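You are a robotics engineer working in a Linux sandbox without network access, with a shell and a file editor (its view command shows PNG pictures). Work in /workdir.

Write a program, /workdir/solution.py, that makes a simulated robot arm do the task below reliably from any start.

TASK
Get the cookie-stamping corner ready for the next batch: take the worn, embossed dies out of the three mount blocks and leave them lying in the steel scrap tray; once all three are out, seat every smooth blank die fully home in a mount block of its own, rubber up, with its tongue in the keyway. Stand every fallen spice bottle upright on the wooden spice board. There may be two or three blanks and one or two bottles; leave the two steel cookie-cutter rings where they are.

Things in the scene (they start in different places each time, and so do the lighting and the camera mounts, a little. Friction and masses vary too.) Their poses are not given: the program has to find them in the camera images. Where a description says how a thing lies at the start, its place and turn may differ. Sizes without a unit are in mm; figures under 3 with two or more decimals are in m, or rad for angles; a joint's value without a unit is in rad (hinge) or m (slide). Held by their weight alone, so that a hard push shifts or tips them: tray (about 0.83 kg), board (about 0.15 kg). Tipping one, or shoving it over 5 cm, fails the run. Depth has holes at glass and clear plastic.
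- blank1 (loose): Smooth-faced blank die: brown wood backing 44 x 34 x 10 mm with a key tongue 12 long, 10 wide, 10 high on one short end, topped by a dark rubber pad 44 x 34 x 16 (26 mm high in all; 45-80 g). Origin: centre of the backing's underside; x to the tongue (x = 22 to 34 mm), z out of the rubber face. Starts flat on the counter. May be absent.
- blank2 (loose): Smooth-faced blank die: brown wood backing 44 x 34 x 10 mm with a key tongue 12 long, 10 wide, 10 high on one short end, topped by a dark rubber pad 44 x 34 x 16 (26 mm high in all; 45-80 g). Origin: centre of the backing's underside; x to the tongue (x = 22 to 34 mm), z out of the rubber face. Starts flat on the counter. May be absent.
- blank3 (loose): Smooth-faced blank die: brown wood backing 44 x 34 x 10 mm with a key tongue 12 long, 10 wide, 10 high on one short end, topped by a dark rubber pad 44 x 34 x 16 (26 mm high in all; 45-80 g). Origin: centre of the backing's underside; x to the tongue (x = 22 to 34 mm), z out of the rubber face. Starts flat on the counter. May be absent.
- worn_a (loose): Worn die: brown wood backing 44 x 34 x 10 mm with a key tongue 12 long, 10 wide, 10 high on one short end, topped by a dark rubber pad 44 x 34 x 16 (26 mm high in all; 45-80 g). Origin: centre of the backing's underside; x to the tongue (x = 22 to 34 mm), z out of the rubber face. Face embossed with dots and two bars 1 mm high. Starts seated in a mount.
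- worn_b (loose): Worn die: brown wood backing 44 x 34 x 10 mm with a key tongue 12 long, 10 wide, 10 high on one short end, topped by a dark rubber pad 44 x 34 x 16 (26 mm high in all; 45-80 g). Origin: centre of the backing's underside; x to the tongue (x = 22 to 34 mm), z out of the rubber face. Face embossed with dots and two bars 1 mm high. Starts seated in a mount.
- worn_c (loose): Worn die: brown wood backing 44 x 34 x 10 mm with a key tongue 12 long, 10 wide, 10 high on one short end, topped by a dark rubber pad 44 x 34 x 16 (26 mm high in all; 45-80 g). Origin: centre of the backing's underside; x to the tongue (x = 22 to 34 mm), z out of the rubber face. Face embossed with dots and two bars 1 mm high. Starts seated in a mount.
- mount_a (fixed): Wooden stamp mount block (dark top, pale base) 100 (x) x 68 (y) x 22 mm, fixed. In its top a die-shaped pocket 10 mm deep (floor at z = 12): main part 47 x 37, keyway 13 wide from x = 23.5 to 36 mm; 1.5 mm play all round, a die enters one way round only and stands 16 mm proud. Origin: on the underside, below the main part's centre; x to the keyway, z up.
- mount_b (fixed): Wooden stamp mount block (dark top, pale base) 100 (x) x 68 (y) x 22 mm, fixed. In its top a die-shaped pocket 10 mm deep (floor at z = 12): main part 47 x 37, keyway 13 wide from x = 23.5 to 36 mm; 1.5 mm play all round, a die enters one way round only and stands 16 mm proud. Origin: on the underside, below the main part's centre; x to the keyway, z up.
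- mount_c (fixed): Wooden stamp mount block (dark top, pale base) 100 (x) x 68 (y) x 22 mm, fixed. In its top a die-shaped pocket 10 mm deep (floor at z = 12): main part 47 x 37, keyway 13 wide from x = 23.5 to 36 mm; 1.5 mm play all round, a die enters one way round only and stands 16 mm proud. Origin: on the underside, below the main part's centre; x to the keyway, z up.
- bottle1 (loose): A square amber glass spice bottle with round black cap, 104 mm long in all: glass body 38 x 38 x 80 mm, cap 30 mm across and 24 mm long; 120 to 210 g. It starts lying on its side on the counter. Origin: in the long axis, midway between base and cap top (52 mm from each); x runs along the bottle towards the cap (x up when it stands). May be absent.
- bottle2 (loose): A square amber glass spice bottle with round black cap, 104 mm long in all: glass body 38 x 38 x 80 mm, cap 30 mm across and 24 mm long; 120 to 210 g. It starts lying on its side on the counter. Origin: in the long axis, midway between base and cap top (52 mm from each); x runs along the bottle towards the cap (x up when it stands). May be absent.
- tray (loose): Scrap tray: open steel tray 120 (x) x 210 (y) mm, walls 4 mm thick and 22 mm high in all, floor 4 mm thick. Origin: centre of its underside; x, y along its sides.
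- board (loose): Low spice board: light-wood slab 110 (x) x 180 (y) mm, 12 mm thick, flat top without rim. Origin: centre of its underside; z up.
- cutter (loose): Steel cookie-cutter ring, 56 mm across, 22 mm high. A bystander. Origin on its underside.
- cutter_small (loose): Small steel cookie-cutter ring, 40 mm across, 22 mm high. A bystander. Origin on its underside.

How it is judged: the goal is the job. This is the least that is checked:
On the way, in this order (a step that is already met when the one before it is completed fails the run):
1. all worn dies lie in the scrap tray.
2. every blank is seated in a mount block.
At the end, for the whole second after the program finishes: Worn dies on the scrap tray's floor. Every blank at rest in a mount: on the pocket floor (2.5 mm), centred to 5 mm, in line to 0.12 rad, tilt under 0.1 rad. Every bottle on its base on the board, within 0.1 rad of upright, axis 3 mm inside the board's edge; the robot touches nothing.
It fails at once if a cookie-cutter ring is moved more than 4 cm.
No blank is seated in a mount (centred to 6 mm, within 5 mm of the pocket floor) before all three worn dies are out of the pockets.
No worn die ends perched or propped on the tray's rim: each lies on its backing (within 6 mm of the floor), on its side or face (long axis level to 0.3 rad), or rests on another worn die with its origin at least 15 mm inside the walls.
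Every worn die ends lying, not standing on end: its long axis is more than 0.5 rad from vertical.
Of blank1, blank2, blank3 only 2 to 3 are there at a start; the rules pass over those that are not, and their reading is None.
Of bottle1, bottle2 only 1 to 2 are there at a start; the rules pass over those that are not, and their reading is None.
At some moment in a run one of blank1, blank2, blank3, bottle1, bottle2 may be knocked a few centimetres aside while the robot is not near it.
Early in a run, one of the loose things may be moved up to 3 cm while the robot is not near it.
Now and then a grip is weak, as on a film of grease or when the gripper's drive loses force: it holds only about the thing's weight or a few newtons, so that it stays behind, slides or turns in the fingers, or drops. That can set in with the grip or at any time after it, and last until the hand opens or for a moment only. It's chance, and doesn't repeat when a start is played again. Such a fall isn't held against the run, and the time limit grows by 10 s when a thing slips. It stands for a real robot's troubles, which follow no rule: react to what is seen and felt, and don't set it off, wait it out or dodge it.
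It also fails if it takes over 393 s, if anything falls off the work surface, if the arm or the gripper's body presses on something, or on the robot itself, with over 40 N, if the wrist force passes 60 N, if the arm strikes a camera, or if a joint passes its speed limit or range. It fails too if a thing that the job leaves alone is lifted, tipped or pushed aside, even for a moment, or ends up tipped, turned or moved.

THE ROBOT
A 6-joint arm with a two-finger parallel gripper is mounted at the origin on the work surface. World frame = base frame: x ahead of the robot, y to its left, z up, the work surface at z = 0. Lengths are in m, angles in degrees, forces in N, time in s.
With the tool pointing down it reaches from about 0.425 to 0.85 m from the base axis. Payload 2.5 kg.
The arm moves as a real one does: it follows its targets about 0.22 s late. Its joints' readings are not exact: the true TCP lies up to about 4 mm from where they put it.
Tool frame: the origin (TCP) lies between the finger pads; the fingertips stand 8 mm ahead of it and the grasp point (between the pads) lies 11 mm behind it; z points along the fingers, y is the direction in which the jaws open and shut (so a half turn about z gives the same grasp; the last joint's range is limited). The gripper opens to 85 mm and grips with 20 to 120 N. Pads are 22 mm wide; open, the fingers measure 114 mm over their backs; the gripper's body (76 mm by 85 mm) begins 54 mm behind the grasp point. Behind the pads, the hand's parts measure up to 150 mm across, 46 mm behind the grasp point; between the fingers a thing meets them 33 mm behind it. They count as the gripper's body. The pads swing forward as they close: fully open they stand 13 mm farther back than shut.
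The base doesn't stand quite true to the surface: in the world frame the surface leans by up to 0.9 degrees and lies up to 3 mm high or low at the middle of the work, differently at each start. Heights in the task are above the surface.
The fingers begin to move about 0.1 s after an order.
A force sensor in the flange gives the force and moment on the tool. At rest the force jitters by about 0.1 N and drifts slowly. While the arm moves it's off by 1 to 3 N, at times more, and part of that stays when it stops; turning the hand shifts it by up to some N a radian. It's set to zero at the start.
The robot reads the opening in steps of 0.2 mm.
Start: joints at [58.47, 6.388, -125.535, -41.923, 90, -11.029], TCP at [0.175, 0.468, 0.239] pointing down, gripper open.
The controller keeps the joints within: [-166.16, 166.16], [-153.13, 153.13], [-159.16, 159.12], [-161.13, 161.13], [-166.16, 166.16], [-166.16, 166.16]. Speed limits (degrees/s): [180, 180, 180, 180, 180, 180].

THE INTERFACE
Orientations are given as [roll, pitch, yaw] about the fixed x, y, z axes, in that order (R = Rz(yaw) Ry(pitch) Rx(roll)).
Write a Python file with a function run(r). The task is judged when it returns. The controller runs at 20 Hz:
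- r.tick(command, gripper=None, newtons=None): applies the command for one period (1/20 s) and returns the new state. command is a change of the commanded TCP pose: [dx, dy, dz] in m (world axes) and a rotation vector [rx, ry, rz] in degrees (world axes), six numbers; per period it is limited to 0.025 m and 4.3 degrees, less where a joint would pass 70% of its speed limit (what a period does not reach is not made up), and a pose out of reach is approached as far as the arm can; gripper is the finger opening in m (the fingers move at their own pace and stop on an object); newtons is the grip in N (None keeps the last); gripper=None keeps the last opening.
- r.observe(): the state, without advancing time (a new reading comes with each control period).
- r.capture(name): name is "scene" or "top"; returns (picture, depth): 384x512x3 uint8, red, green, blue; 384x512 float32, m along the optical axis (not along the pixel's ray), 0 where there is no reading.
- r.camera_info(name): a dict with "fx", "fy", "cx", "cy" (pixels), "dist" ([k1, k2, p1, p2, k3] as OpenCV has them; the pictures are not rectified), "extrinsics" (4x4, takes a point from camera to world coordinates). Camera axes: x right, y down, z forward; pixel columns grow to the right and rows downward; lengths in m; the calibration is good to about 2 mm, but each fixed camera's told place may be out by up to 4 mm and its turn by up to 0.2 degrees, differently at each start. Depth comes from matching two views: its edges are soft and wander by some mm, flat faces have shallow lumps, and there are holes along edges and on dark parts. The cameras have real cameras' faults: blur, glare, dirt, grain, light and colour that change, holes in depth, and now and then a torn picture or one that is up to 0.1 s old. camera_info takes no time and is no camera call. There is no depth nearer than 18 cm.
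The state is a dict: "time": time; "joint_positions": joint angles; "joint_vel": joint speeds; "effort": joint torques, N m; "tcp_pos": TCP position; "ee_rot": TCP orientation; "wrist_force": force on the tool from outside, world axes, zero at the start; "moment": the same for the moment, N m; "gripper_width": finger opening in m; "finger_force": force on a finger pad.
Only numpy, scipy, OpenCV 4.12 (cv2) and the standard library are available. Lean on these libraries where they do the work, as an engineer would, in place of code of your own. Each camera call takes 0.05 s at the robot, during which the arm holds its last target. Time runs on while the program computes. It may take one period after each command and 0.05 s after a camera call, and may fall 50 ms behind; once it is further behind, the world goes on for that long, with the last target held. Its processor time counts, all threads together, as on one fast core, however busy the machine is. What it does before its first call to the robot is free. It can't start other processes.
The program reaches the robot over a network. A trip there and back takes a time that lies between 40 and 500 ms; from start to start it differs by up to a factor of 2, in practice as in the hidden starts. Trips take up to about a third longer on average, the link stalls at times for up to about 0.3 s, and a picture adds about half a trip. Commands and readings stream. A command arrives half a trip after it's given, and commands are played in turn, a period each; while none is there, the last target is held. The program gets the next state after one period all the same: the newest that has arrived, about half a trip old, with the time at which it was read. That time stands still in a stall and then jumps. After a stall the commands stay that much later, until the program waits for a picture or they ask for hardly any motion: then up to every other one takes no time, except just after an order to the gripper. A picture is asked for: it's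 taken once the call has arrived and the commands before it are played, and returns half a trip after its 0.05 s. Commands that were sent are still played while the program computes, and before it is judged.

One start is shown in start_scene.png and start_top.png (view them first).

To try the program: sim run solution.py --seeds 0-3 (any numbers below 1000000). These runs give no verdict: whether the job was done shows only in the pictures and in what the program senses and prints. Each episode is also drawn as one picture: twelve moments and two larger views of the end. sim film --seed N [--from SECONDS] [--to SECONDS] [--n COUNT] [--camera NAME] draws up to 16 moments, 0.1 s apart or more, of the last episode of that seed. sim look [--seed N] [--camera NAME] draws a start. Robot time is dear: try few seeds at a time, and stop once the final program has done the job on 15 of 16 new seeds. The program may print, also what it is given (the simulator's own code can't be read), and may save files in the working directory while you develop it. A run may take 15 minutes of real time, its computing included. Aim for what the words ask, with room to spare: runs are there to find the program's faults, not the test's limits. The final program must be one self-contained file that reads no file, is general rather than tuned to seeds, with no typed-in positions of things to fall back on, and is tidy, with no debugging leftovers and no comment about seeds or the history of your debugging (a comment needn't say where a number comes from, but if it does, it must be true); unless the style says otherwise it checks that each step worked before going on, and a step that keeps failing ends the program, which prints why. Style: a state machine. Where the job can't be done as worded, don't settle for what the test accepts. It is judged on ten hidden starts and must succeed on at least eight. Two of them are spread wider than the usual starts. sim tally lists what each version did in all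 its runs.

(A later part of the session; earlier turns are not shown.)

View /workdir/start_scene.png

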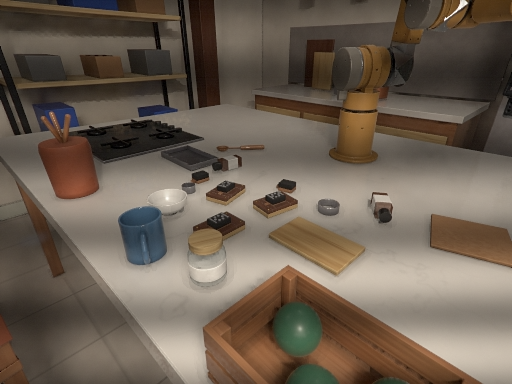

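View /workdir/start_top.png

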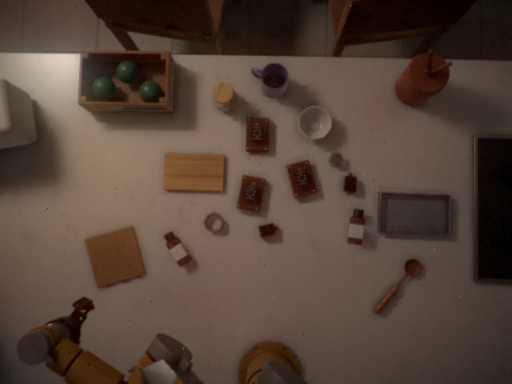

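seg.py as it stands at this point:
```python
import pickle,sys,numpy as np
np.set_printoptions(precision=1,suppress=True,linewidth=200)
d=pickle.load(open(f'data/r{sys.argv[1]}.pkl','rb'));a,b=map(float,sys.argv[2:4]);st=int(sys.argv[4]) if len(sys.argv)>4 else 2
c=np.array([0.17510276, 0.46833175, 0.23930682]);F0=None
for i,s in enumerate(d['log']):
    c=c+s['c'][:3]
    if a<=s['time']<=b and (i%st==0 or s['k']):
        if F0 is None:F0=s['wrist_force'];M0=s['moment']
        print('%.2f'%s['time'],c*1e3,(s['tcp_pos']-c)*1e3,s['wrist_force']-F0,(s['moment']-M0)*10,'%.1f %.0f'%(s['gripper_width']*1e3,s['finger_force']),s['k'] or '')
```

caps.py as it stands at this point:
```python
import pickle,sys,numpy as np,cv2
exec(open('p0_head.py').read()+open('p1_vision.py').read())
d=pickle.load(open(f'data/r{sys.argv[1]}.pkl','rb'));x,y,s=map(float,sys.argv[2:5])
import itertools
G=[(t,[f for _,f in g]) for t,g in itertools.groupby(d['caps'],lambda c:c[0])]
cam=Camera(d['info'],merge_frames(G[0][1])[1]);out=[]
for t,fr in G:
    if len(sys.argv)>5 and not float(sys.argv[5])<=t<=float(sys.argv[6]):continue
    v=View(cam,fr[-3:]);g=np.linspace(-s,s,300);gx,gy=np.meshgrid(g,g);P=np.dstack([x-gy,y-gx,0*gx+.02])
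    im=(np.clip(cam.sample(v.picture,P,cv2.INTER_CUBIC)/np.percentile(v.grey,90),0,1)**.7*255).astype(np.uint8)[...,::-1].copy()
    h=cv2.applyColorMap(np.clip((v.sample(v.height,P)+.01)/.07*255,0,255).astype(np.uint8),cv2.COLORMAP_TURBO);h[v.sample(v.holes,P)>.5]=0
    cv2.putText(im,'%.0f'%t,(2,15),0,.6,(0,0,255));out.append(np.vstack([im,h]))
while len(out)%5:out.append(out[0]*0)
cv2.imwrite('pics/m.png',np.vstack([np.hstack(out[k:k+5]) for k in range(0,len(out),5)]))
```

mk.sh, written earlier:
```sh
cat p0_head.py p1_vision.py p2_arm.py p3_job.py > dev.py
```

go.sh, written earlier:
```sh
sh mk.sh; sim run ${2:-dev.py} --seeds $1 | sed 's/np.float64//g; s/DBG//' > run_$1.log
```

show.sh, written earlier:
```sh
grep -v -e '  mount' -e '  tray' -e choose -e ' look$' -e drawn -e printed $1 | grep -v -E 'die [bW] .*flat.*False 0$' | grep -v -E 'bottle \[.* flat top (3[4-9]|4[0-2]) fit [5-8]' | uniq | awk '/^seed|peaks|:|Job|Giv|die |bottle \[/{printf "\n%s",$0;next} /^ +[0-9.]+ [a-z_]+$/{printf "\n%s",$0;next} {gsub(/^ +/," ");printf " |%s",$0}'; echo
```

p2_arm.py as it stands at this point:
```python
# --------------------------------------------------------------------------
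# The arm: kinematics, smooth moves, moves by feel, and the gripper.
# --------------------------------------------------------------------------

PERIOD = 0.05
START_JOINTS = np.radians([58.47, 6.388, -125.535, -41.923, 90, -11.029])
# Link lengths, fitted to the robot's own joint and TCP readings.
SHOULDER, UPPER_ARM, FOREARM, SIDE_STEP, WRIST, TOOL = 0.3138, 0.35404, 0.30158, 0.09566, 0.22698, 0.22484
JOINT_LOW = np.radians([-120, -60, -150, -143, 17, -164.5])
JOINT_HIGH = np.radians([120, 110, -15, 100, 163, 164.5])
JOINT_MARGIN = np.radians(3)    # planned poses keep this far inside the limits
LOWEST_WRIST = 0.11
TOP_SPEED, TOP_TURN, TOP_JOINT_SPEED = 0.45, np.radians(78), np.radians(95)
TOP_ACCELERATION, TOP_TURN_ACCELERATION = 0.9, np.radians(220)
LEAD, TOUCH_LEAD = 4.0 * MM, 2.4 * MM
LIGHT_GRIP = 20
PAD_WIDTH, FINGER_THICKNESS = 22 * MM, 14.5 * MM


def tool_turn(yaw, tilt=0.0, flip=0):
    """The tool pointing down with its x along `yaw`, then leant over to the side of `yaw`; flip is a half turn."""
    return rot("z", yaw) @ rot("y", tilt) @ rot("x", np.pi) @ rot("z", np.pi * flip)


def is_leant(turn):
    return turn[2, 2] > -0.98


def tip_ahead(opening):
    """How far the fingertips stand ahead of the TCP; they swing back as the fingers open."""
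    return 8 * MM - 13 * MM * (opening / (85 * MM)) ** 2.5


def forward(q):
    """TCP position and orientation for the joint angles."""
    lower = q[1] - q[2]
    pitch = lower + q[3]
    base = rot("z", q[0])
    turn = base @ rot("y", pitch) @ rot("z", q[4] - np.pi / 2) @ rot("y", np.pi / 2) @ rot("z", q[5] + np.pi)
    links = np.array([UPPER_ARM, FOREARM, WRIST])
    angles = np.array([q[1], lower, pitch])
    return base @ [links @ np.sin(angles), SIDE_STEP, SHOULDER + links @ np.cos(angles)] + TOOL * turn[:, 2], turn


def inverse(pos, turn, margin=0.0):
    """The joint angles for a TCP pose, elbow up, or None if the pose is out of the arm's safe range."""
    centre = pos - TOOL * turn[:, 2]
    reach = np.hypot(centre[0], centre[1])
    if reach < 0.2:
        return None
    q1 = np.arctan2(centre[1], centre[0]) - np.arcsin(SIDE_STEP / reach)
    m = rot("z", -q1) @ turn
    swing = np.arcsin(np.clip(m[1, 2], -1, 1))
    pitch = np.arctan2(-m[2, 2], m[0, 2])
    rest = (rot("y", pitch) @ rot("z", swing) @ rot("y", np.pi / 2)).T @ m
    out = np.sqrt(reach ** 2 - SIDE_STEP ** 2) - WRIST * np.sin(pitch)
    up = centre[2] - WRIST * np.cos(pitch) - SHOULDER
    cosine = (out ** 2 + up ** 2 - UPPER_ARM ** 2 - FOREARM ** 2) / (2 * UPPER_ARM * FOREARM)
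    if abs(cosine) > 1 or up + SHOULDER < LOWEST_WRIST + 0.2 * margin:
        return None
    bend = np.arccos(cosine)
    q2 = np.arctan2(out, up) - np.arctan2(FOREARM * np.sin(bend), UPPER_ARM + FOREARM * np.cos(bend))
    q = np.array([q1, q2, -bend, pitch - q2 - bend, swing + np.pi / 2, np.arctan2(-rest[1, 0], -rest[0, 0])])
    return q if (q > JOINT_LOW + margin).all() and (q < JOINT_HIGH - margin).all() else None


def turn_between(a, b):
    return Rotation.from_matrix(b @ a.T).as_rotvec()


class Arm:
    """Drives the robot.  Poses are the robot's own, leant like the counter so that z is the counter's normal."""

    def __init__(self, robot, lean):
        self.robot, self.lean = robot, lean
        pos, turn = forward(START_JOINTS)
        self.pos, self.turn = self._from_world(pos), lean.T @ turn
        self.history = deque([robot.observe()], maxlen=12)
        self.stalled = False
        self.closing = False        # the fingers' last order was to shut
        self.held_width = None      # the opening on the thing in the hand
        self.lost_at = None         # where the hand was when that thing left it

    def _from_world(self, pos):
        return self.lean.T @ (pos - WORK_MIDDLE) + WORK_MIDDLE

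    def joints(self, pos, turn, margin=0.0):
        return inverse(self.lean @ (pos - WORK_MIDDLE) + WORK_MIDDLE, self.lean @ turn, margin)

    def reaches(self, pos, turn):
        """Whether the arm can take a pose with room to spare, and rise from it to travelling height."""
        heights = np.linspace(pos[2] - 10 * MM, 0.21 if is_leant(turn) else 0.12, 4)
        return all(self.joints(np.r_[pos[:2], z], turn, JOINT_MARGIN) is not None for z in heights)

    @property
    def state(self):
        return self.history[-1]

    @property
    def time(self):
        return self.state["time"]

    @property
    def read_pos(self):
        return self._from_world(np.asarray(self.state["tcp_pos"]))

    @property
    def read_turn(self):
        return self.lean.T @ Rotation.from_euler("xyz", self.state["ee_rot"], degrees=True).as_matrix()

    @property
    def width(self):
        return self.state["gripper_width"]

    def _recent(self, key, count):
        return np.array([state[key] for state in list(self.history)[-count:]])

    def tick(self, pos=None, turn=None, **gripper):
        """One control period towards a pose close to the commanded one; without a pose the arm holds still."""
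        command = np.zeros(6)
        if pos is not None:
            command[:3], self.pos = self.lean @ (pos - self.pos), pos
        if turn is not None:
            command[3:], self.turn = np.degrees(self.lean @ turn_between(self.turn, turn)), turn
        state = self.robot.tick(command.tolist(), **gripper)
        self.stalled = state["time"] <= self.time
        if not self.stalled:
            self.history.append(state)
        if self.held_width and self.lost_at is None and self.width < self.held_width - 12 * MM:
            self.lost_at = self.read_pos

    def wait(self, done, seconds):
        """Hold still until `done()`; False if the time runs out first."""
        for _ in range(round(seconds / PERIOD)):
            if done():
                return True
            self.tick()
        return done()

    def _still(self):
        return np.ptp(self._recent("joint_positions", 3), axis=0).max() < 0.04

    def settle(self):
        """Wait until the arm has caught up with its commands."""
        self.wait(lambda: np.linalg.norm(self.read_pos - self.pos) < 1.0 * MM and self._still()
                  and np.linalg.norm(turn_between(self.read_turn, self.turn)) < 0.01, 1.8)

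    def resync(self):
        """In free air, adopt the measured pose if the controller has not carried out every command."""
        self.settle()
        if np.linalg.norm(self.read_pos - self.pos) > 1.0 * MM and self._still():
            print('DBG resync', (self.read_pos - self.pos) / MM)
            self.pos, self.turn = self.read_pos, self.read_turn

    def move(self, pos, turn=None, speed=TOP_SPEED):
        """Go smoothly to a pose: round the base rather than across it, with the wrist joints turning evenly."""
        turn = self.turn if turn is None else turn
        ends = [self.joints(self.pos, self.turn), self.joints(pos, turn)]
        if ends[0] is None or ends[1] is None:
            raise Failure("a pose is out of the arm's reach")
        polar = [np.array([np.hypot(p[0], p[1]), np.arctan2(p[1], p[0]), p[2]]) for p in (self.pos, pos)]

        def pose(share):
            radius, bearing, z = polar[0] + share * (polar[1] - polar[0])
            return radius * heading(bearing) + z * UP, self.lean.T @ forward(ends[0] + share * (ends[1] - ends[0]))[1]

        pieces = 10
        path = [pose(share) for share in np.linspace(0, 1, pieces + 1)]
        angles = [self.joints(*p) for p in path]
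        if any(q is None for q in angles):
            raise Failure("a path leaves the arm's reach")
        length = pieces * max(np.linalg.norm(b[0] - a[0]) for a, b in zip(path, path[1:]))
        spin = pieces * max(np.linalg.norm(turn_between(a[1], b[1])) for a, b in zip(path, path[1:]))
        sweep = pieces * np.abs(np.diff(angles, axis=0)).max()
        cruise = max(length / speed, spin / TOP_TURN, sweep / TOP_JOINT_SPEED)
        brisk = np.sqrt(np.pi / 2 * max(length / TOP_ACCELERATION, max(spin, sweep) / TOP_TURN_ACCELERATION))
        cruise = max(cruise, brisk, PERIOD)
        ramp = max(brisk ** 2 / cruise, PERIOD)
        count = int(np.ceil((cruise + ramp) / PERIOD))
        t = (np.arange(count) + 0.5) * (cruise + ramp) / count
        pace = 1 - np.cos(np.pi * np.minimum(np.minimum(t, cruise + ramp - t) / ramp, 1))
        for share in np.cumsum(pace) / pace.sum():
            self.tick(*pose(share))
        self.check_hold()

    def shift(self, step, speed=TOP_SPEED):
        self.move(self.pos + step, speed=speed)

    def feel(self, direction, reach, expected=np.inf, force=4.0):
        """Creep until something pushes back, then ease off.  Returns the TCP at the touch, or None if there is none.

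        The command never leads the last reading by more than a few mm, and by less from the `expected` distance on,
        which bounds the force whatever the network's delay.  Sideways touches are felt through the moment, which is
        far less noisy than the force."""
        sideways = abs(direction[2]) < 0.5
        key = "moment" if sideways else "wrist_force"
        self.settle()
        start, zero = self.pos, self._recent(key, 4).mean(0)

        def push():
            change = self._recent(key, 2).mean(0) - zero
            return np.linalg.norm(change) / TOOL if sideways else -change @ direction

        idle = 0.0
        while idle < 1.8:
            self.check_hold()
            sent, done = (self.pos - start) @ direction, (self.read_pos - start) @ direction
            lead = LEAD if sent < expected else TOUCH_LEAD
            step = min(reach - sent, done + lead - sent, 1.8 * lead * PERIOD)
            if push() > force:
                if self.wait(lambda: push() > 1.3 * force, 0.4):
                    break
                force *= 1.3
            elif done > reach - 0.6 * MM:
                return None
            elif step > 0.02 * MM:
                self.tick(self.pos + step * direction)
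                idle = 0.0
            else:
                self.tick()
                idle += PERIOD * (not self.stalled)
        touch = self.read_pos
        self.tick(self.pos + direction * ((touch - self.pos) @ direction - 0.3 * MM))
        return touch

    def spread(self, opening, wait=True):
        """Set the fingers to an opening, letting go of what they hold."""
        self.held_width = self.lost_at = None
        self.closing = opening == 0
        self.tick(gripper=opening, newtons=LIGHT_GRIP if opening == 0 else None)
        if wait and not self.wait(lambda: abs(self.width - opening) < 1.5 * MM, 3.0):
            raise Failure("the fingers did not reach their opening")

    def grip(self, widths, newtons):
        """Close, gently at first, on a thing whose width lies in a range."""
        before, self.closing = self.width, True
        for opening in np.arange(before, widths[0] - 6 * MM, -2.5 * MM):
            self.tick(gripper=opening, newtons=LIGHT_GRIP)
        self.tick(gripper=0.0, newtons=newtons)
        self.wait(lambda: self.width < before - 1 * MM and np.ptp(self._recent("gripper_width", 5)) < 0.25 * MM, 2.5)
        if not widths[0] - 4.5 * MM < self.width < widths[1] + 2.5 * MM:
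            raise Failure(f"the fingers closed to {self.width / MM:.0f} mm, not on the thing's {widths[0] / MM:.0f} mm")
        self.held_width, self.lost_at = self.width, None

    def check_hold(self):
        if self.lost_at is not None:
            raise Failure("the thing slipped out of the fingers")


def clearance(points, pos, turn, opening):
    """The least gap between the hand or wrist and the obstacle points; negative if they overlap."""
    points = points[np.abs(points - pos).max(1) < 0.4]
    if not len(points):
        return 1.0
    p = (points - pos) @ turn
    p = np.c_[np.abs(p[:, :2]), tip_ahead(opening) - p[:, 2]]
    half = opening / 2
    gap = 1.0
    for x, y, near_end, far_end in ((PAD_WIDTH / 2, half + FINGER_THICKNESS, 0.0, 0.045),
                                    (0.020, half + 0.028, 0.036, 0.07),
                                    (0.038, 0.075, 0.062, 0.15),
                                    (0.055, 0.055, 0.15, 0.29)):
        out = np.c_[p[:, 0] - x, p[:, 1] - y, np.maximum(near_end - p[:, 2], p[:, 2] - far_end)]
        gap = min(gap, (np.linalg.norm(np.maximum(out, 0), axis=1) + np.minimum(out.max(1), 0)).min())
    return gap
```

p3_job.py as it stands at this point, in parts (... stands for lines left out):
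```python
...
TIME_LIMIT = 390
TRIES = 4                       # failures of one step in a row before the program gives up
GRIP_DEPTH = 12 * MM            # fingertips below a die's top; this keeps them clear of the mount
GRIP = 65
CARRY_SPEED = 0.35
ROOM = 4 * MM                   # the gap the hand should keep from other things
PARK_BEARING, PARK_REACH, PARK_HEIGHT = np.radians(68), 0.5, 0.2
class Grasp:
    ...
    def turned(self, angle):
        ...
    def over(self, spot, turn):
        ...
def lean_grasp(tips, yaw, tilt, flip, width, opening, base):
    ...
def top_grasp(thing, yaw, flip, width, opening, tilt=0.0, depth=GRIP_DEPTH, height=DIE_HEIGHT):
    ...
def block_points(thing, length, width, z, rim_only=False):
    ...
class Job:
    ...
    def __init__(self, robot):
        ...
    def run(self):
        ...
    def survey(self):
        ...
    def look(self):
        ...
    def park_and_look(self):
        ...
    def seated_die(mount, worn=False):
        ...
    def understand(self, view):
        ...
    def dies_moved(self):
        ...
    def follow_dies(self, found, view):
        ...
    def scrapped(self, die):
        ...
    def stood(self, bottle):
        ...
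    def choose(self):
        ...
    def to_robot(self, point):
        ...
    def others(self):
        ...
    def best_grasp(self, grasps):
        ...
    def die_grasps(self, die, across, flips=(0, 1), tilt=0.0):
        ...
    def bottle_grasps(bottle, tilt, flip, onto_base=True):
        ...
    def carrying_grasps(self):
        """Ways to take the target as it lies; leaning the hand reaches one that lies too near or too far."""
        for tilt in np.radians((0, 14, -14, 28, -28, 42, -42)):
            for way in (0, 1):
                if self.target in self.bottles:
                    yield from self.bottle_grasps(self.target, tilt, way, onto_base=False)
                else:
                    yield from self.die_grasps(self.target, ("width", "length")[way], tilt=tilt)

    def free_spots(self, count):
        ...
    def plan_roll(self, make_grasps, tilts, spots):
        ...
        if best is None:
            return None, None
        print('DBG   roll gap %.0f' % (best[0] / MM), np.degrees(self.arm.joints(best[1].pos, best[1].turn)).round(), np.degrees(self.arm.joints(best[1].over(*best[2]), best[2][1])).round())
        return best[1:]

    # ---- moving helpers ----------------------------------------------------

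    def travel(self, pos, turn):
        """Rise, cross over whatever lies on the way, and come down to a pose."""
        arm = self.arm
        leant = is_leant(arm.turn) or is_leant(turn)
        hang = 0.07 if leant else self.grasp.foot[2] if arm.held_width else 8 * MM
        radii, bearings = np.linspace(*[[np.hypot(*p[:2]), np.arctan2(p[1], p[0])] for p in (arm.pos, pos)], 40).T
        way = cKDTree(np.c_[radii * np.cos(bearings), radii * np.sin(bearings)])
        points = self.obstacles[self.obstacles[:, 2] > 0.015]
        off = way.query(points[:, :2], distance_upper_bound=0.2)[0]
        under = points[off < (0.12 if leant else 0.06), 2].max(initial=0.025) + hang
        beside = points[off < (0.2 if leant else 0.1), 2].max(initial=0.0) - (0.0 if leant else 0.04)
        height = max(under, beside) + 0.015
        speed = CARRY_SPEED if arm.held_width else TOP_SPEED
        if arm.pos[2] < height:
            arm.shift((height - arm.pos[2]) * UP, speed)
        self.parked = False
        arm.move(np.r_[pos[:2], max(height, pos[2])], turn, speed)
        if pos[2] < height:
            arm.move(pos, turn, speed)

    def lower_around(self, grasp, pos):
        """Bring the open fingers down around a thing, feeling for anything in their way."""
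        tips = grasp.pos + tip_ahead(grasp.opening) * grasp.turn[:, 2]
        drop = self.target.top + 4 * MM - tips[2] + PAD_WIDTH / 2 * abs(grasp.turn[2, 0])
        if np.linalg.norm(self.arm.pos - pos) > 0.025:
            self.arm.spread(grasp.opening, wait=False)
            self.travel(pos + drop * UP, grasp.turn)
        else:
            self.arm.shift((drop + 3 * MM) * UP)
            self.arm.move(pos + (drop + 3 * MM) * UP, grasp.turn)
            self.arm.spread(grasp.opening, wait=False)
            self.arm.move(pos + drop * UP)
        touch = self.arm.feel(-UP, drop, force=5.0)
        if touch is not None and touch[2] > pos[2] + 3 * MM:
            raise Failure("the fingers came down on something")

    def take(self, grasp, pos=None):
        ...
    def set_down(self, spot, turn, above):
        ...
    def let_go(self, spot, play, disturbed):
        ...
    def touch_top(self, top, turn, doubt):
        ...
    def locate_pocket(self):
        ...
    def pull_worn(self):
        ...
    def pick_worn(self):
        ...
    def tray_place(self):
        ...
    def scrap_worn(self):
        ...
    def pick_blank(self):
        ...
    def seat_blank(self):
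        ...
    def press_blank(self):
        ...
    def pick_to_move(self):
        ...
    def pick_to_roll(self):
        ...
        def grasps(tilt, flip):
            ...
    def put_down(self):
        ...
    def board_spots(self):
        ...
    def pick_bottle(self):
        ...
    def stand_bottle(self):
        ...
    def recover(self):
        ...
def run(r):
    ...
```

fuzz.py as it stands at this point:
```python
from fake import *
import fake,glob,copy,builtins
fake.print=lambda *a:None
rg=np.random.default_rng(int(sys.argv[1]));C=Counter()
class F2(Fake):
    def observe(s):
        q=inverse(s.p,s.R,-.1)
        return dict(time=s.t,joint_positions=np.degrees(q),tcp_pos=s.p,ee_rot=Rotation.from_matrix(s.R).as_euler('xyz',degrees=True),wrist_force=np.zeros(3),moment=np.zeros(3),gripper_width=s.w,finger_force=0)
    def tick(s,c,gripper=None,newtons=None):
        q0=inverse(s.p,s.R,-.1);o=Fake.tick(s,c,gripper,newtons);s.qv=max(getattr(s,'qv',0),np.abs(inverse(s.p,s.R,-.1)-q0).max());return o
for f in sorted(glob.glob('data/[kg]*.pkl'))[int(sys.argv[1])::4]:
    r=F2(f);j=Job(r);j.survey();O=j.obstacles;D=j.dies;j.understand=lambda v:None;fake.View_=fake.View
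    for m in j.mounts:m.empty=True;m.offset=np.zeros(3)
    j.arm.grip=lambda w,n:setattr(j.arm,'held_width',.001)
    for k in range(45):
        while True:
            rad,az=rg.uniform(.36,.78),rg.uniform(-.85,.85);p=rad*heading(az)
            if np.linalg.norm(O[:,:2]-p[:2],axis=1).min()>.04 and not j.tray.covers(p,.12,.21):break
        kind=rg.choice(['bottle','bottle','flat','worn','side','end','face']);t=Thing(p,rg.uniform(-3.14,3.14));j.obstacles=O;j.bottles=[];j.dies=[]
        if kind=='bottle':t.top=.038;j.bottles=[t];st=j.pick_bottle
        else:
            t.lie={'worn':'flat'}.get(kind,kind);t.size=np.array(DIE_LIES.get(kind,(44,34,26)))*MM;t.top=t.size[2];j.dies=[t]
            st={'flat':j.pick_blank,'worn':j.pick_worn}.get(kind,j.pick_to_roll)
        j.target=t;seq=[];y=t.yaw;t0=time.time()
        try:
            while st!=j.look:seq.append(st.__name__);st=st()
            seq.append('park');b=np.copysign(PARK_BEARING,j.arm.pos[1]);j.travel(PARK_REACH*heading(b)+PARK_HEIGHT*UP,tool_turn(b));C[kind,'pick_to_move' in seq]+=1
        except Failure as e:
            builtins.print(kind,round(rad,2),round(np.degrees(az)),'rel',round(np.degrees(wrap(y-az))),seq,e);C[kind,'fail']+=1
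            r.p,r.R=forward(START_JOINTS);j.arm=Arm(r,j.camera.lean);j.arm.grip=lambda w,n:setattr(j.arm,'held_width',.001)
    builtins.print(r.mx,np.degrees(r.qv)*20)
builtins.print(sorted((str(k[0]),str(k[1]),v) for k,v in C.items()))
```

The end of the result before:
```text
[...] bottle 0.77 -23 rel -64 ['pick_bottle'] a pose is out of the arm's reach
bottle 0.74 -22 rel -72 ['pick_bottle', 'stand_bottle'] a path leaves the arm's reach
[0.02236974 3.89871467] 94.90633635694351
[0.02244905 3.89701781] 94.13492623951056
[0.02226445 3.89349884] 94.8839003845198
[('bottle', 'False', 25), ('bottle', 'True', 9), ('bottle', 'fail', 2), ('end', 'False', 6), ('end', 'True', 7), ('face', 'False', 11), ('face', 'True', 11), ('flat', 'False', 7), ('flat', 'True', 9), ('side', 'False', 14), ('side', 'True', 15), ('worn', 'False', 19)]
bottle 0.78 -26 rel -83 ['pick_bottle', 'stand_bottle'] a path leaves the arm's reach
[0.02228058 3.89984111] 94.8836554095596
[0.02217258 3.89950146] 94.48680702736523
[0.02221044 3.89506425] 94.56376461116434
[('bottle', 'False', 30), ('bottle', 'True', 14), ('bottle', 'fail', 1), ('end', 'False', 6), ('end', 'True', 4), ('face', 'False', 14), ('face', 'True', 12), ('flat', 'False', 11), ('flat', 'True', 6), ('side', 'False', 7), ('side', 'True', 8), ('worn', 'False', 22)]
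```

```bash
cd /workdir; python3 - <<'E'
s=open('p2_arm.py').read()
a=s.index('    def move(');b=s.index('        length = pieces')
s=s[:a]+'''    def route(self, start, end):
        """The way between two poses, as a function of the share done: round the base rather than across it, with the
        wrist joints turning evenly.  None if it leaves the arm's reach."""
        ends = [self.joints(*start), self.joints(*end)]
        if ends[0] is None or ends[1] is None:
            return None
        polar = [np.array([np.hypot(p[0], p[1]), np.arctan2(p[1], p[0]), p[2]]) for p in (start[0], end[0])]

        def pose(share):
            radius, bearing, z = polar[0] + share * (polar[1] - polar[0])
            return radius * heading(bearing) + z * UP, self.lean.T @ forward(ends[0] + share * (ends[1] - ends[0]))[1]

        return pose if all(self.joints(*pose(share)) is not None for share in ROUTE_SHARES) else None

    def move(self, pos, turn=None, speed=TOP_SPEED):
        """Go smoothly to a pose, slowly enough for the controller to carry out every command in full."""
        pose = self.route((self.pos, self.turn), (pos, self.turn if turn is None else turn))
        if pose is None:
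            raise Failure("a move would leave the arm's reach")
        path = [pose(share) for share in ROUTE_SHARES]
        angles = [self.joints(*p) for p in path]
        pieces = len(path) - 1
'''+s[b:]
s=s.replace("LIGHT_GRIP = 20\n","ROUTE_SHARES = np.linspace(0, 1, 11)\nLIGHT_GRIP = 20\n")
a=s.index('    def resync(');b=s.index('    def route(')
s=s[:a]+s[b:]
open('p2_arm.py','w').write(s)
s=open('p3_job.py').read()
a=s.index('    def travel(');b=s.index('    def lower_around')
s=s[:a]+'''    def safe_height(self, start, end):
        """The TCP height at which the hand and its load clear everything between two poses."""
        leant = is_leant(start[1]) or is_leant(end[1])
        hang = 0.07 if leant else self.grasp.foot[2] if self.arm.held_width else 8 * MM
        polar = [[np.hypot(p[0], p[1]), np.arctan2(p[1], p[0])] for p in (start[0], end[0])]
        radii, bearings = np.linspace(*polar, 40).T
        way = cKDTree(np.c_[radii * np.cos(bearings), radii * np.sin(bearings)])
        points = self.obstacles[self.obstacles[:, 2] > 0.015]
        off = way.query(points[:, :2], distance_upper_bound=0.2)[0]
        wide = leant or self.target in self.bottles
        under = points[off < (0.1 if wide else 0.06), 2].max(initial=0.025) + hang
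        beside = points[off < (0.18 if leant else 0.1), 2].max(initial=0.0) - (0.0 if leant else 0.04)
        return min(max(under, beside) + 0.015, 0.25)

    def travel(self, pos, turn):
        """Rise, cross over whatever lies on the way, and come down to a pose.  If the hand cannot turn on the direct
        way, it does so at middle reach."""
        arm = self.arm
        start, end = (arm.pos, arm.turn), (pos, turn)
        middle = [(0.56 * p / np.hypot(p[0], p[1]), t) for p, t in (start, end)]
        for stops in ([start, end], [start, middle[0], end], [start, middle[1], end], [start, *middle, end]):
            height = max(self.safe_height(a, b) for a, b in zip(stops, stops[1:]))
            floors = [start[0][2]] + [0] * (len(stops) - 2) + [pos[2]]
            raised = [(np.r_[p[:2], max(height, z)], t) for (p, t), z in zip(stops, floors)]
            poses = [start] + raised + [end]
            legs = [(a, b) for a, b in zip(poses, poses[1:]) if not (np.allclose(a[0], b[0]) and a[1] is b[1])]
            if all(arm.route(*leg) for leg in legs):
                self.parked = False
                for _, goal in legs:
                    arm.move(*goal, speed=CARRY_SPEED if arm.held_width else TOP_SPEED)
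                return
        raise Failure("there is no way there within the arm's reach")

'''+s[b:]
s=s.replace("(0, 14, -14, 28, -28, 42, -42)","(0, 14, -14, 28, -28, 42, -42, -55)")
open('p3_job.py','w').write(s)
s=open('fuzz.py').read()
open('fuzz2.py','w').write(s.replace("rg.uniform(.36,.78)","rg.uniform(.36,.45)").replace("['bottle','bottle','flat','worn','side','end','face']","['bottle','bottle','flat']"))
E
sh mk.sh; for i in 0 1 2 3; do (OMP_NUM_THREADS=1 python3 fuzz.py $i; OMP_NUM_THREADS=1 python3 fuzz2.py $i) > fz$i.log 2>&1 & done; wait; cat fz?.log | grep -v '^\[0'
```

```text
[('bottle', 'False', 37), ('bottle', 'True', 7), ('end', 'False', 16), ('end', 'True', 15), ('face', 'False', 18), ('face', 'True', 11), ('flat', 'False', 14), ('flat', 'True', 9), ('side', 'False', 19), ('side', 'True', 8), ('worn', 'False', 26)]
[('bottle', 'False', 62), ('bottle', 'True', 60), ('flat', 'False', 10), ('flat', 'True', 48)]
[('bottle', 'False', 39), ('bottle', 'True', 10), ('end', 'False', 14), ('end', 'True', 11), ('face', 'False', 16), ('face', 'True', 5), ('flat', 'False', 17), ('flat', 'True', 8), ('side', 'False', 19), ('side', 'True', 13), ('worn', 'False', 28)]
[('bottle', 'False', 65), ('bottle', 'True', 56), ('flat', 'False', 12), ('flat', 'True', 47)]
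bottle 0.77 -23 rel -64 ['pick_bottle'] there is no way there within the arm's reach
[('bottle', 'False', 26), ('bottle', 'True', 9), ('bottle', 'fail', 1), ('end', 'False', 6), ('end', 'True', 7), ('face', 'False', 11), ('face', 'True', 11), ('flat', 'False', 7), ('flat', 'True', 9), ('side', 'False', 14), ('side', 'True', 15), ('worn', 'False', 19)]
[('bottle', 'False', 37), ('bottle', 'True', 45), ('flat', 'False', 9), ('flat', 'True', 44)]
[('bottle', 'False', 31), ('bottle', 'True', 14), ('end', 'False', 6), ('end', 'True', 4), ('face', 'False', 14), ('face', 'True', 12), ('flat', 'False', 11), ('flat', 'True', 6), ('side', 'False', 7), ('side', 'True', 8), ('worn', 'False', 22)]
[('bottle', 'False', 47), ('bottle', 'True', 44), ('flat', 'False', 4), ('flat', 'True', 40)]
```

```bash
cd /workdir; cat > p8_roll.py <<'E'
_choose=Job.choose
def choose(j):
    if all(m.offset is None for m in j.mounts):return _choose(j)
    B=[d for d in j.dies if not d.worn]
    j.target=die=next((d for d in B if d.disturbed),max(B,key=lambda d:d.pos[0]));print('DBG ==',die.lie)
    seen=j.__dict__.setdefault('seen',set());seen.add(die.lie)
    if die.lie=='flat':
        if 'end' in seen or j.arm.time>250:return None
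        die.lie='side';n=j.pick_to_roll()
        if n==j.pick_to_move:die.lie='side'
        return n
    if die.lie=='side' and 'face' not in seen:die.yaw+=np.pi
    return j.pick_to_move if die.lie=='propped' else j.pick_to_roll
Job.choose=choose
E
sh mk.sh; cat dev.py p8_roll.py > devroll.py; (sh go.sh 6 devroll.py & sh go.sh 7-10; wait); sh show.sh run_6.log; sh show.sh run_7-10.log
```

```text

seed 6: ran (127.96 s, 7.44 s of it while the program computed)
  peaks (forces smoothed over 0.04 s; joint_speed as a share of its limit): {'wrist_N': 43.53, 'joint_speed': 0.37}
     1.6 locate_pocket | offset [-1.9  3.8  0.9]
     21.4 pull_worn | dm [0.1  0.81 0.01]
     23.9 scrap_worn | early 1.1 False
       die b [ 0.456 -0.078  0.   ] -25 flat top 26 fit 4.1 emb 0.012 True [ 0.0035 -0.0062  0.0604] | == flat | roll gap 9 [  -3.   46. -123.  -58.   49.  -60.] [ -59.   42. -127.  -53.  128. -128.] | width 41.8 force 65
     45.9 put_down | early 6.5 False
       die b [ 0.417 -0.234  0.   ] 150 side top 34 fit 5.5 emb 0.159 True [-0.0029  0.0029  0.3115] | == side
     56.9 pick_to_roll | roll gap -5 [ -21.   54. -128.  -82.   45.  -77.] [ -48.   59.  -74.  -15.  126. -132.] | width 48.8 force 18
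     68.2 put_down | early 12.6 False
       die b [ 0.596 -0.32   0.   ] 13 face top 26 fit 6.0 emb 0.031 True [5.000e-04 1.810e-02 5.737e-01] | == face
     78.3 pick_to_roll | roll gap 6 [-29.  65. -56.  -2.  68. -36.] [ -56.   62.  -87.  -43.  143. -109.] | width 33.5 force 21
     88.5 put_down | early 1.0 False
       die b [ 0.594 -0.384  0.   ] -45 end top 44 fit 8.2 emb 0.159 True 0 | == end
     100.5 pick_to_roll | roll gap 17 [-28.  65. -69. -27.  47. -66.] [ -52.   66.  -57.   -2.  124. -136.] | width 32.0 force 64
     112.4 put_down | early 1.9 False
       die b [ 0.595 -0.378  0.   ] -105 flat top 26 fit 4.4 emb 0.013 True [ 0.0018 -0.0059  0.0708] | == flat
    Job done after 124 s.
    peaks [(52, 45)] | id 40313 maxF at 52.7667 |1 run

seed 7: ran (298.27 s, 15.21 s of it while the program computed)
  peaks (forces smoothed over 0.04 s; joint_speed as a share of its limit): {'wrist_N': 27.32, 'joint_speed': 0.51}
     1.6 locate_pocket | offset [-2.7  3.2  0.3]
     21.8 pull_worn | dm [ 0.15  0.78 -0.05]
     24.3 scrap_worn | early -0.0 False
       die b [0.426 0.011 0.   ] -36 flat top 26 fit 5.4 emb 0.011 True [ 0.0031 -0.0033  0.2214]
     35.5 locate_pocket | offset [-2.8  4.8  0.4]
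     52.5 pull_worn | dm [ 0.72  1.5  -0.02]
     54.6 scrap_worn | early 0.0 False
       die b [0.426 0.01  0.   ] -36 flat top 26 fit 5.5 emb 0.011 True [ 0.0013 -0.0009  0.2228]
     66.3 locate_pocket | offset [-1.9  2.9  0.1]
     82.4 pull_worn | dm [-0.05  1.36 -0.03]
     84.5 scrap_worn | early 0.0 False
       die b [0.426 0.01  0.   ] -35 flat top 26 fit 5.3 emb 0.010 True [0.0036 0.0033 0.2253]
     95.5 pick_blank | gaps [None, None]
     95.5 pick_to_move | width 32.3 force 63
     105.9 put_down | early -0.2 False
       die b [0.451 0.279 0.   ] 24 flat top 26 fit 4.0 emb 0.014 True [0.0027 0.0021 0.2905]
     116.9 pick_blank | gaps [((24.7), 50), ((25.4), 60)] | squeeze 43.7 | width 32.0 force 64
     132.5 seat_blank | seat 0 0 early -0.1 False
     143.9 pick_blank | gaps [None, None]
     143.9 pick_to_move | width 32.1 force 64
     154.5 put_down | early 0.1 False
       die b [ 0.481 -0.009  0.   ] 0 flat top 26 fit 4.0 emb 0.011 True [0.0051 0.0024 0.1934]
     165.7 pick_blank | gaps [((32.4), 50), ((37.0), 60)] | squeeze 43.4 | width 32.0 force 64
     181.9 seat_blank | seat 0 0 early -0.5 False
     193.1 pick_blank | gaps [None, None]
     193.1 pick_to_move | width 42.2 force 65
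     203.5 put_down | early 0.0 False
       die b [0.4  0.27 0.  ] 33 flat top 26 fit 4.4 emb 0.012 True [2.000e-04 4.400e-03 2.687e-01]
     215.9 pick_blank | gaps [((42.9), 50), ((67.4), 60)] | squeeze 43.4 | width 32.0 force 64
     231.8 seat_blank | seat 0 0 early -0.5 False
     244.2 pick_bottle | roll gap 9 [ -30.   43. -106.  -29.   72.  -29.] [ -68.   69. -114. -102.  145.  -78.] | width 37.1 force 65
     255.9 stand_bottle | early 5.7 False
       bottle [ 0.465 -0.412  0.   ] 0 standing top 113 fit 0.0
     267.7 pick_bottle | roll gap 5 [  8.  50. -83.  -9.  96.   8.] [ -26.   58. -112.  -74.   36.   97.] | width 37.1 force 66
     280.9 stand_bottle | early 2.7 False
       bottle [ 0.466 -0.413  0.   ] 0 standing top 114 fit 0.0
       bottle [ 0.473 -0.319  0.   ] 0 standing top 115 fit 0.0
    Job done after 295 s.
    peaks [(140, 28)] | id 73939 maxF at 140.5583
seed 8: ran (185.51 s, 8.75 s of it while the program computed)
  peaks (forces smoothed over 0.04 s; joint_speed as a share of its limit): {'wrist_N': 29.0, 'joint_speed': 0.52}
     1.9 locate_pocket | offset [-5.3  2.4 -1.3]
     21.9 pull_worn | dm [-0.01  0.81 -0.06]
     24.4 scrap_worn | early 3.6 False
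     34.7 locate_pocket | offset [-2.4  4.5 -1.4]
     53.0 pull_worn | dm [0.28 0.63 0.01]
     55.2 scrap_worn | early -0.1 False
     67.3 locate_pocket | offset [-4.2  3.1 -1.7]
     84.9 pull_worn | dm [ 0.11  0.81 -0.07]
     87.1 scrap_worn | early -0.1 False
     98.8 pick_blank | gaps [((23.7), 50), ((41.0), 60)] | squeeze 43.4 | width 32.0 force 64
     115.7 seat_blank | seat 0 0 early -0.1 False
     126.5 pick_blank | gaps [((27.5), 50), ((22.4), 60)] | squeeze 43.4 | width 32.0 force 64
     143.6 seat_blank | seat 0 0 early 0.4 False
     156.9 pick_bottle | roll gap 3 [ -23.   38. -111.  -25.   79.  -15.] [ -60.   61. -103.  -74.  145.  -90.] | width 38.1 force 59
     169.0 stand_bottle | early 3.5 False
       bottle [ 0.553 -0.391  0.   ] 0 standing top 112 fit 0.0
    Job done after 182 s.
    peaks [(80, 29)] | id 34966 maxF at 80.575
seed 9: ran (220.36 s, 11.59 s of it while the program computed)
  peaks (forces smoothed over 0.04 s; joint_speed as a share of its limit): {'wrist_N': 27.5, 'joint_speed': 0.52}
     1.4 locate_pocket | offset [-8.6  0.7 -2.1]
     20.7 pull_worn | dm [0.16 1.04 0.07]
     23.1 scrap_worn | early 0.5 False
     33.6 locate_pocket | offset [-7.4 -0.5 -2.3]
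     49.9 pull_worn | dm [-0.08  0.77  0.04]
     52.0 scrap_worn | early 0.6 False
     63.1 locate_pocket | offset [-7.8  0.5 -2.3]
     79.4 pull_worn | dm [0.22 0.75 0.03]
     81.5 scrap_worn | early 0.7 False
     92.0 pick_blank | gaps [((46.4), 50), ((40.9), 60)] | squeeze 43.4 | width 32.1 force 64
     107.5 seat_blank | seat 0 0 early -0.3 False
     120.8 pick_blank | gaps [((32.1), 50), ((58.4), 60)] | squeeze 43.4 | width 32.0 force 64
     137.1 seat_blank | seat 0 0 early -0.2 False
     148.7 pick_bottle | roll gap 7 [ -44.   55. -121.  -82.   54.  -85.] [  19.   60.  -66.   -3.  137. -131.] | width 37.1 force 66
     161.6 stand_bottle
    stand_bottle: the thing slipped out of the fingers
     162.5 recover | lost at [ 0.347 -0.395  0.064]
     165.4 pick_bottle | roll gap 5 [ -45.   54. -121.  -83.   54.  -86.] [  18.   61.  -65.   -3.  137. -131.] | width 36.9 force 66
     176.7 stand_bottle | early -3.7 False
       bottle [0.539 0.456 0.   ] 0 standing top 115 fit 0.0
       bottle [0.381 0.297 0.   ] 0 flat top 38 fit 9.3
     192.4 pick_bottle | roll gap 4 [  21.   41. -106.  -23.  102.   17.] [   9.   68. -112. -102.  144.  -74.] | width 37.1 force 66
     203.8 stand_bottle | early 3.8 False
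       bottle [0.525 0.361 0.   ] 0 standing top 112 fit 0.0
       bottle [0.538 0.455 0.   ] 0 standing top 113 fit 0.0
    Job done after 217 s.
    peaks [(75, 29)] | id 70945 maxF at 75.225
seed 10: ran (248.96 s, 12.85 s of it while the program computed)
  peaks (forces smoothed over 0.04 s; joint_speed as a share of its limit): {'wrist_N': 25.37, 'joint_speed': 0.45}
     1.6 locate_pocket | offset [-2.6  3.4  0.3]
     22.3 pull_worn | dm [ 0.55  1.21 -0.01]
     24.7 scrap_worn | early 0.8 False
       die b [0.49  0.033 0.   ] 145 flat top 26 fit 4.0 emb 0.017 True [0.001  0.0035 0.1837]
     35.2 locate_pocket | offset [-3.1  2.7 -0.1]
     51.5 pull_worn | dm [0.21 1.33 0.04]
     53.6 scrap_worn | early 0.9 False
       die b [0.49  0.033 0.   ] 145 flat top 26 fit 4.0 emb 0.017 True [0.0042 0.0092 0.1847]
     64.9 locate_pocket | offset [-4.8  2.  -0.4]
     81.4 pull_worn | dm [ 0.04  0.89 -0.09]
     83.5 scrap_worn | early 0.9 False
       die b [0.49  0.033 0.   ] 145 flat top 26 fit 4.2 emb 0.013 True [0.0009 0.0052 0.1805]
     95.1 pick_blank | gaps [((-5.9), 50), ((11.4), 60)]
     95.1 pick_to_move | width 42.0 force 65
     104.7 put_down | early 0.9 False
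       die b [0.481 0.014 0.   ] 4 flat top 26 fit 3.5 emb 0.017 True [0.001  0.0073 0.1883]
     116.3 pick_blank | gaps [((20.0), 50), ((6.4), 60)] | squeeze 43.4 | width 32.0 force 64
     133.2 seat_blank | seat 0 0 early -0.0 False
     144.4 pick_blank | gaps [((4.3), 50), ((12.6), 60)] | squeeze 43.4 | width 33.8 force 3
     160.7 seat_blank
    seat_blank: the thing slipped out of the fingers
     161.2 recover | lost at [ 0.393 -0.201  0.035]
       die b [ 0.39  -0.209  0.   ] -53 flat top 26 fit 4.3 emb 0.012 True [ 0.0019 -0.0048  0.1279]
     163.9 pick_blank | gaps [((89.7), 50), ((63.2), 60)] | squeeze 43.4 | width 32.1 force 64
     180.3 seat_blank | seat 0 0 early -0.5 False
     191.4 pick_blank | gaps [((33.7), 50), ((20.4), 60)] | squeeze 43.7 | width 32.0 force 64
     208.2 seat_blank | seat 0 0 early 0.5 False
     220.1 pick_bottle | roll gap 25 [   9.   37. -112.  -24.   95.    6.] [ 40.  70. -82. -69.  36.  82.] | width 37.1 force 65
     231.9 stand_bottle | early 1.4 False
       bottle [0.598 0.393 0.   ] 0 standing top 113 fit 0.0
    Job done after 245 s.
    peaks [] | id 50474 maxF at 77.4417 |4 run
```

```bash
cd /workdir; python3 seg.py 40313 51.5 53.3 2; python3 caps.py 40313 .5 -.25 .2 30 140; python3 - <<'E'
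import pickle,numpy as np
for k in (73939,34966,70945,50474):
    L=pickle.load(open(f'/workdir/data/r{k}.pkl','rb'))['log'];t=np.array([s['time'] for s in L]);d=np.diff(t)
    print(k,len(L),t[-1],(d==0).mean(),np.sort(d[d<1])[-5:])
E
```

View /workdir/pics/m.png

```text
51.57 [ 415.1 -236.    30.7] [-0.2  0.3  3.3] [0. 0. 0.] [0. 0. 0.] 41.8 66 
51.67 [ 415.1 -236.    30. ] [-0.1  0.1  3.4] [-0.1 -0.1  0.2] [-0.  -0.1 -0.1] 41.8 66 
51.76 [ 415.1 -236.    29.3] [-0.   0.1  3.5] [-0.  -0.3  0.5] [ 0.1 -0.2 -0.1] 41.8 66 
51.87 [ 415.  -236.    28.6] [-0.   0.   3.5] [-0.5  0.3  0.4] [-0.  -0.1 -0.2] 41.8 66 
51.97 [ 415.  -236.    27.9] [ 0.  -0.   3.5] [-0.6 -0.4  0.8] [ 0.  -0.1 -0.2] 41.8 66 
52.07 [ 415.  -236.    27.1] [ 0.  -0.   3.5] [-0.3  0.5  0.4] [ 0.2 -0.2 -0. ] 41.8 66 
52.17 [ 415.  -236.    26.4] [ 0.  -0.   3.5] [ 0.4 -0.2  0. ] [ 0.  -0.3 -0.1] 41.8 66 
52.27 [ 415.  -236.    25.7] [ 0.  -0.   3.5] [ 0.4 -0.2  0.1] [-0.1 -0.4 -0.1] 41.8 66 
52.37 [ 415. -236.   25.] [ 0.2 -0.1  3.7] [-1.  -0.2  3.5] [ 4.8 -0.7  0.9] 41.8 66 
52.46 [ 415.  -236.    28.9] [ 0.5 -0.2 -0.4] [-5.8  1.2 13.8] [20.8  1.5  8.6] 41.8 67 
52.57 [ 415.  -236.    28.9] [ 0.9 -0.4 -0.4] [-10.4   3.   23.7] [35.5  2.7 15.7] 41.8 68 
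52.67 [ 415.  -236.    28.9] [ 1.3 -0.5 -0.5] [-14.9   5.3  32.5] [49.5  3.5 22.1] 41.8 68 {'gripper': 0.05782, 'newtons': None}
52.77 [ 415.  -236.    28.9] [ 1.6 -0.7 -0.6] [-18.8   6.6  40.5] [63.   4.6 28.5] 41.8 69 
52.87 [ 415.  -236.    28.9] [ 1.6 -0.7 -0.5] [-11.9   5.6  27.3] [43.8  1.9 17.4] 41.8 68 
52.97 [ 415.  -236.    28.9] [ 1.4 -0.5 -0.3] [0.7 1.3 5.1] [ 8.8 -4.1 -0.7] 41.8 66 
53.06 [ 415.  -236.    28.9] [ 0.1 -0.4 -1. ] [-0.5 -0.1  0.4] [ 0.6 -0.1  0.3] 50.1 0 
53.17 [ 415.  -236.1   29. ] [ 0.2 -0.2 -0.7] [ 0.5 -0.3  0.6] [ 0.8 -0.5 -0.2] 57.8 0 
53.27 [ 413.2 -239.4   32.8] [ 1.9  3.1 -4.2] [0.5 0.1 0.8] [ 0.8 -0.7 -0.1] 57.8 0 
73939 5338 294.55 0.0031853100993067267 [0.1167 0.2333 0.2917 0.2917 0.3   ]
34966 3294 181.5583 0.0009110233829334953 [0.0584 0.0833 0.0917 0.1166 0.1666]
70945 3945 216.725 0.002028397565922921 [0.1167 0.1417 0.1667 0.175  0.1917]
50474 4435 245.0667 0.0011276499774470004 [0.0917 0.1    0.1084 0.1417 0.1667]
```

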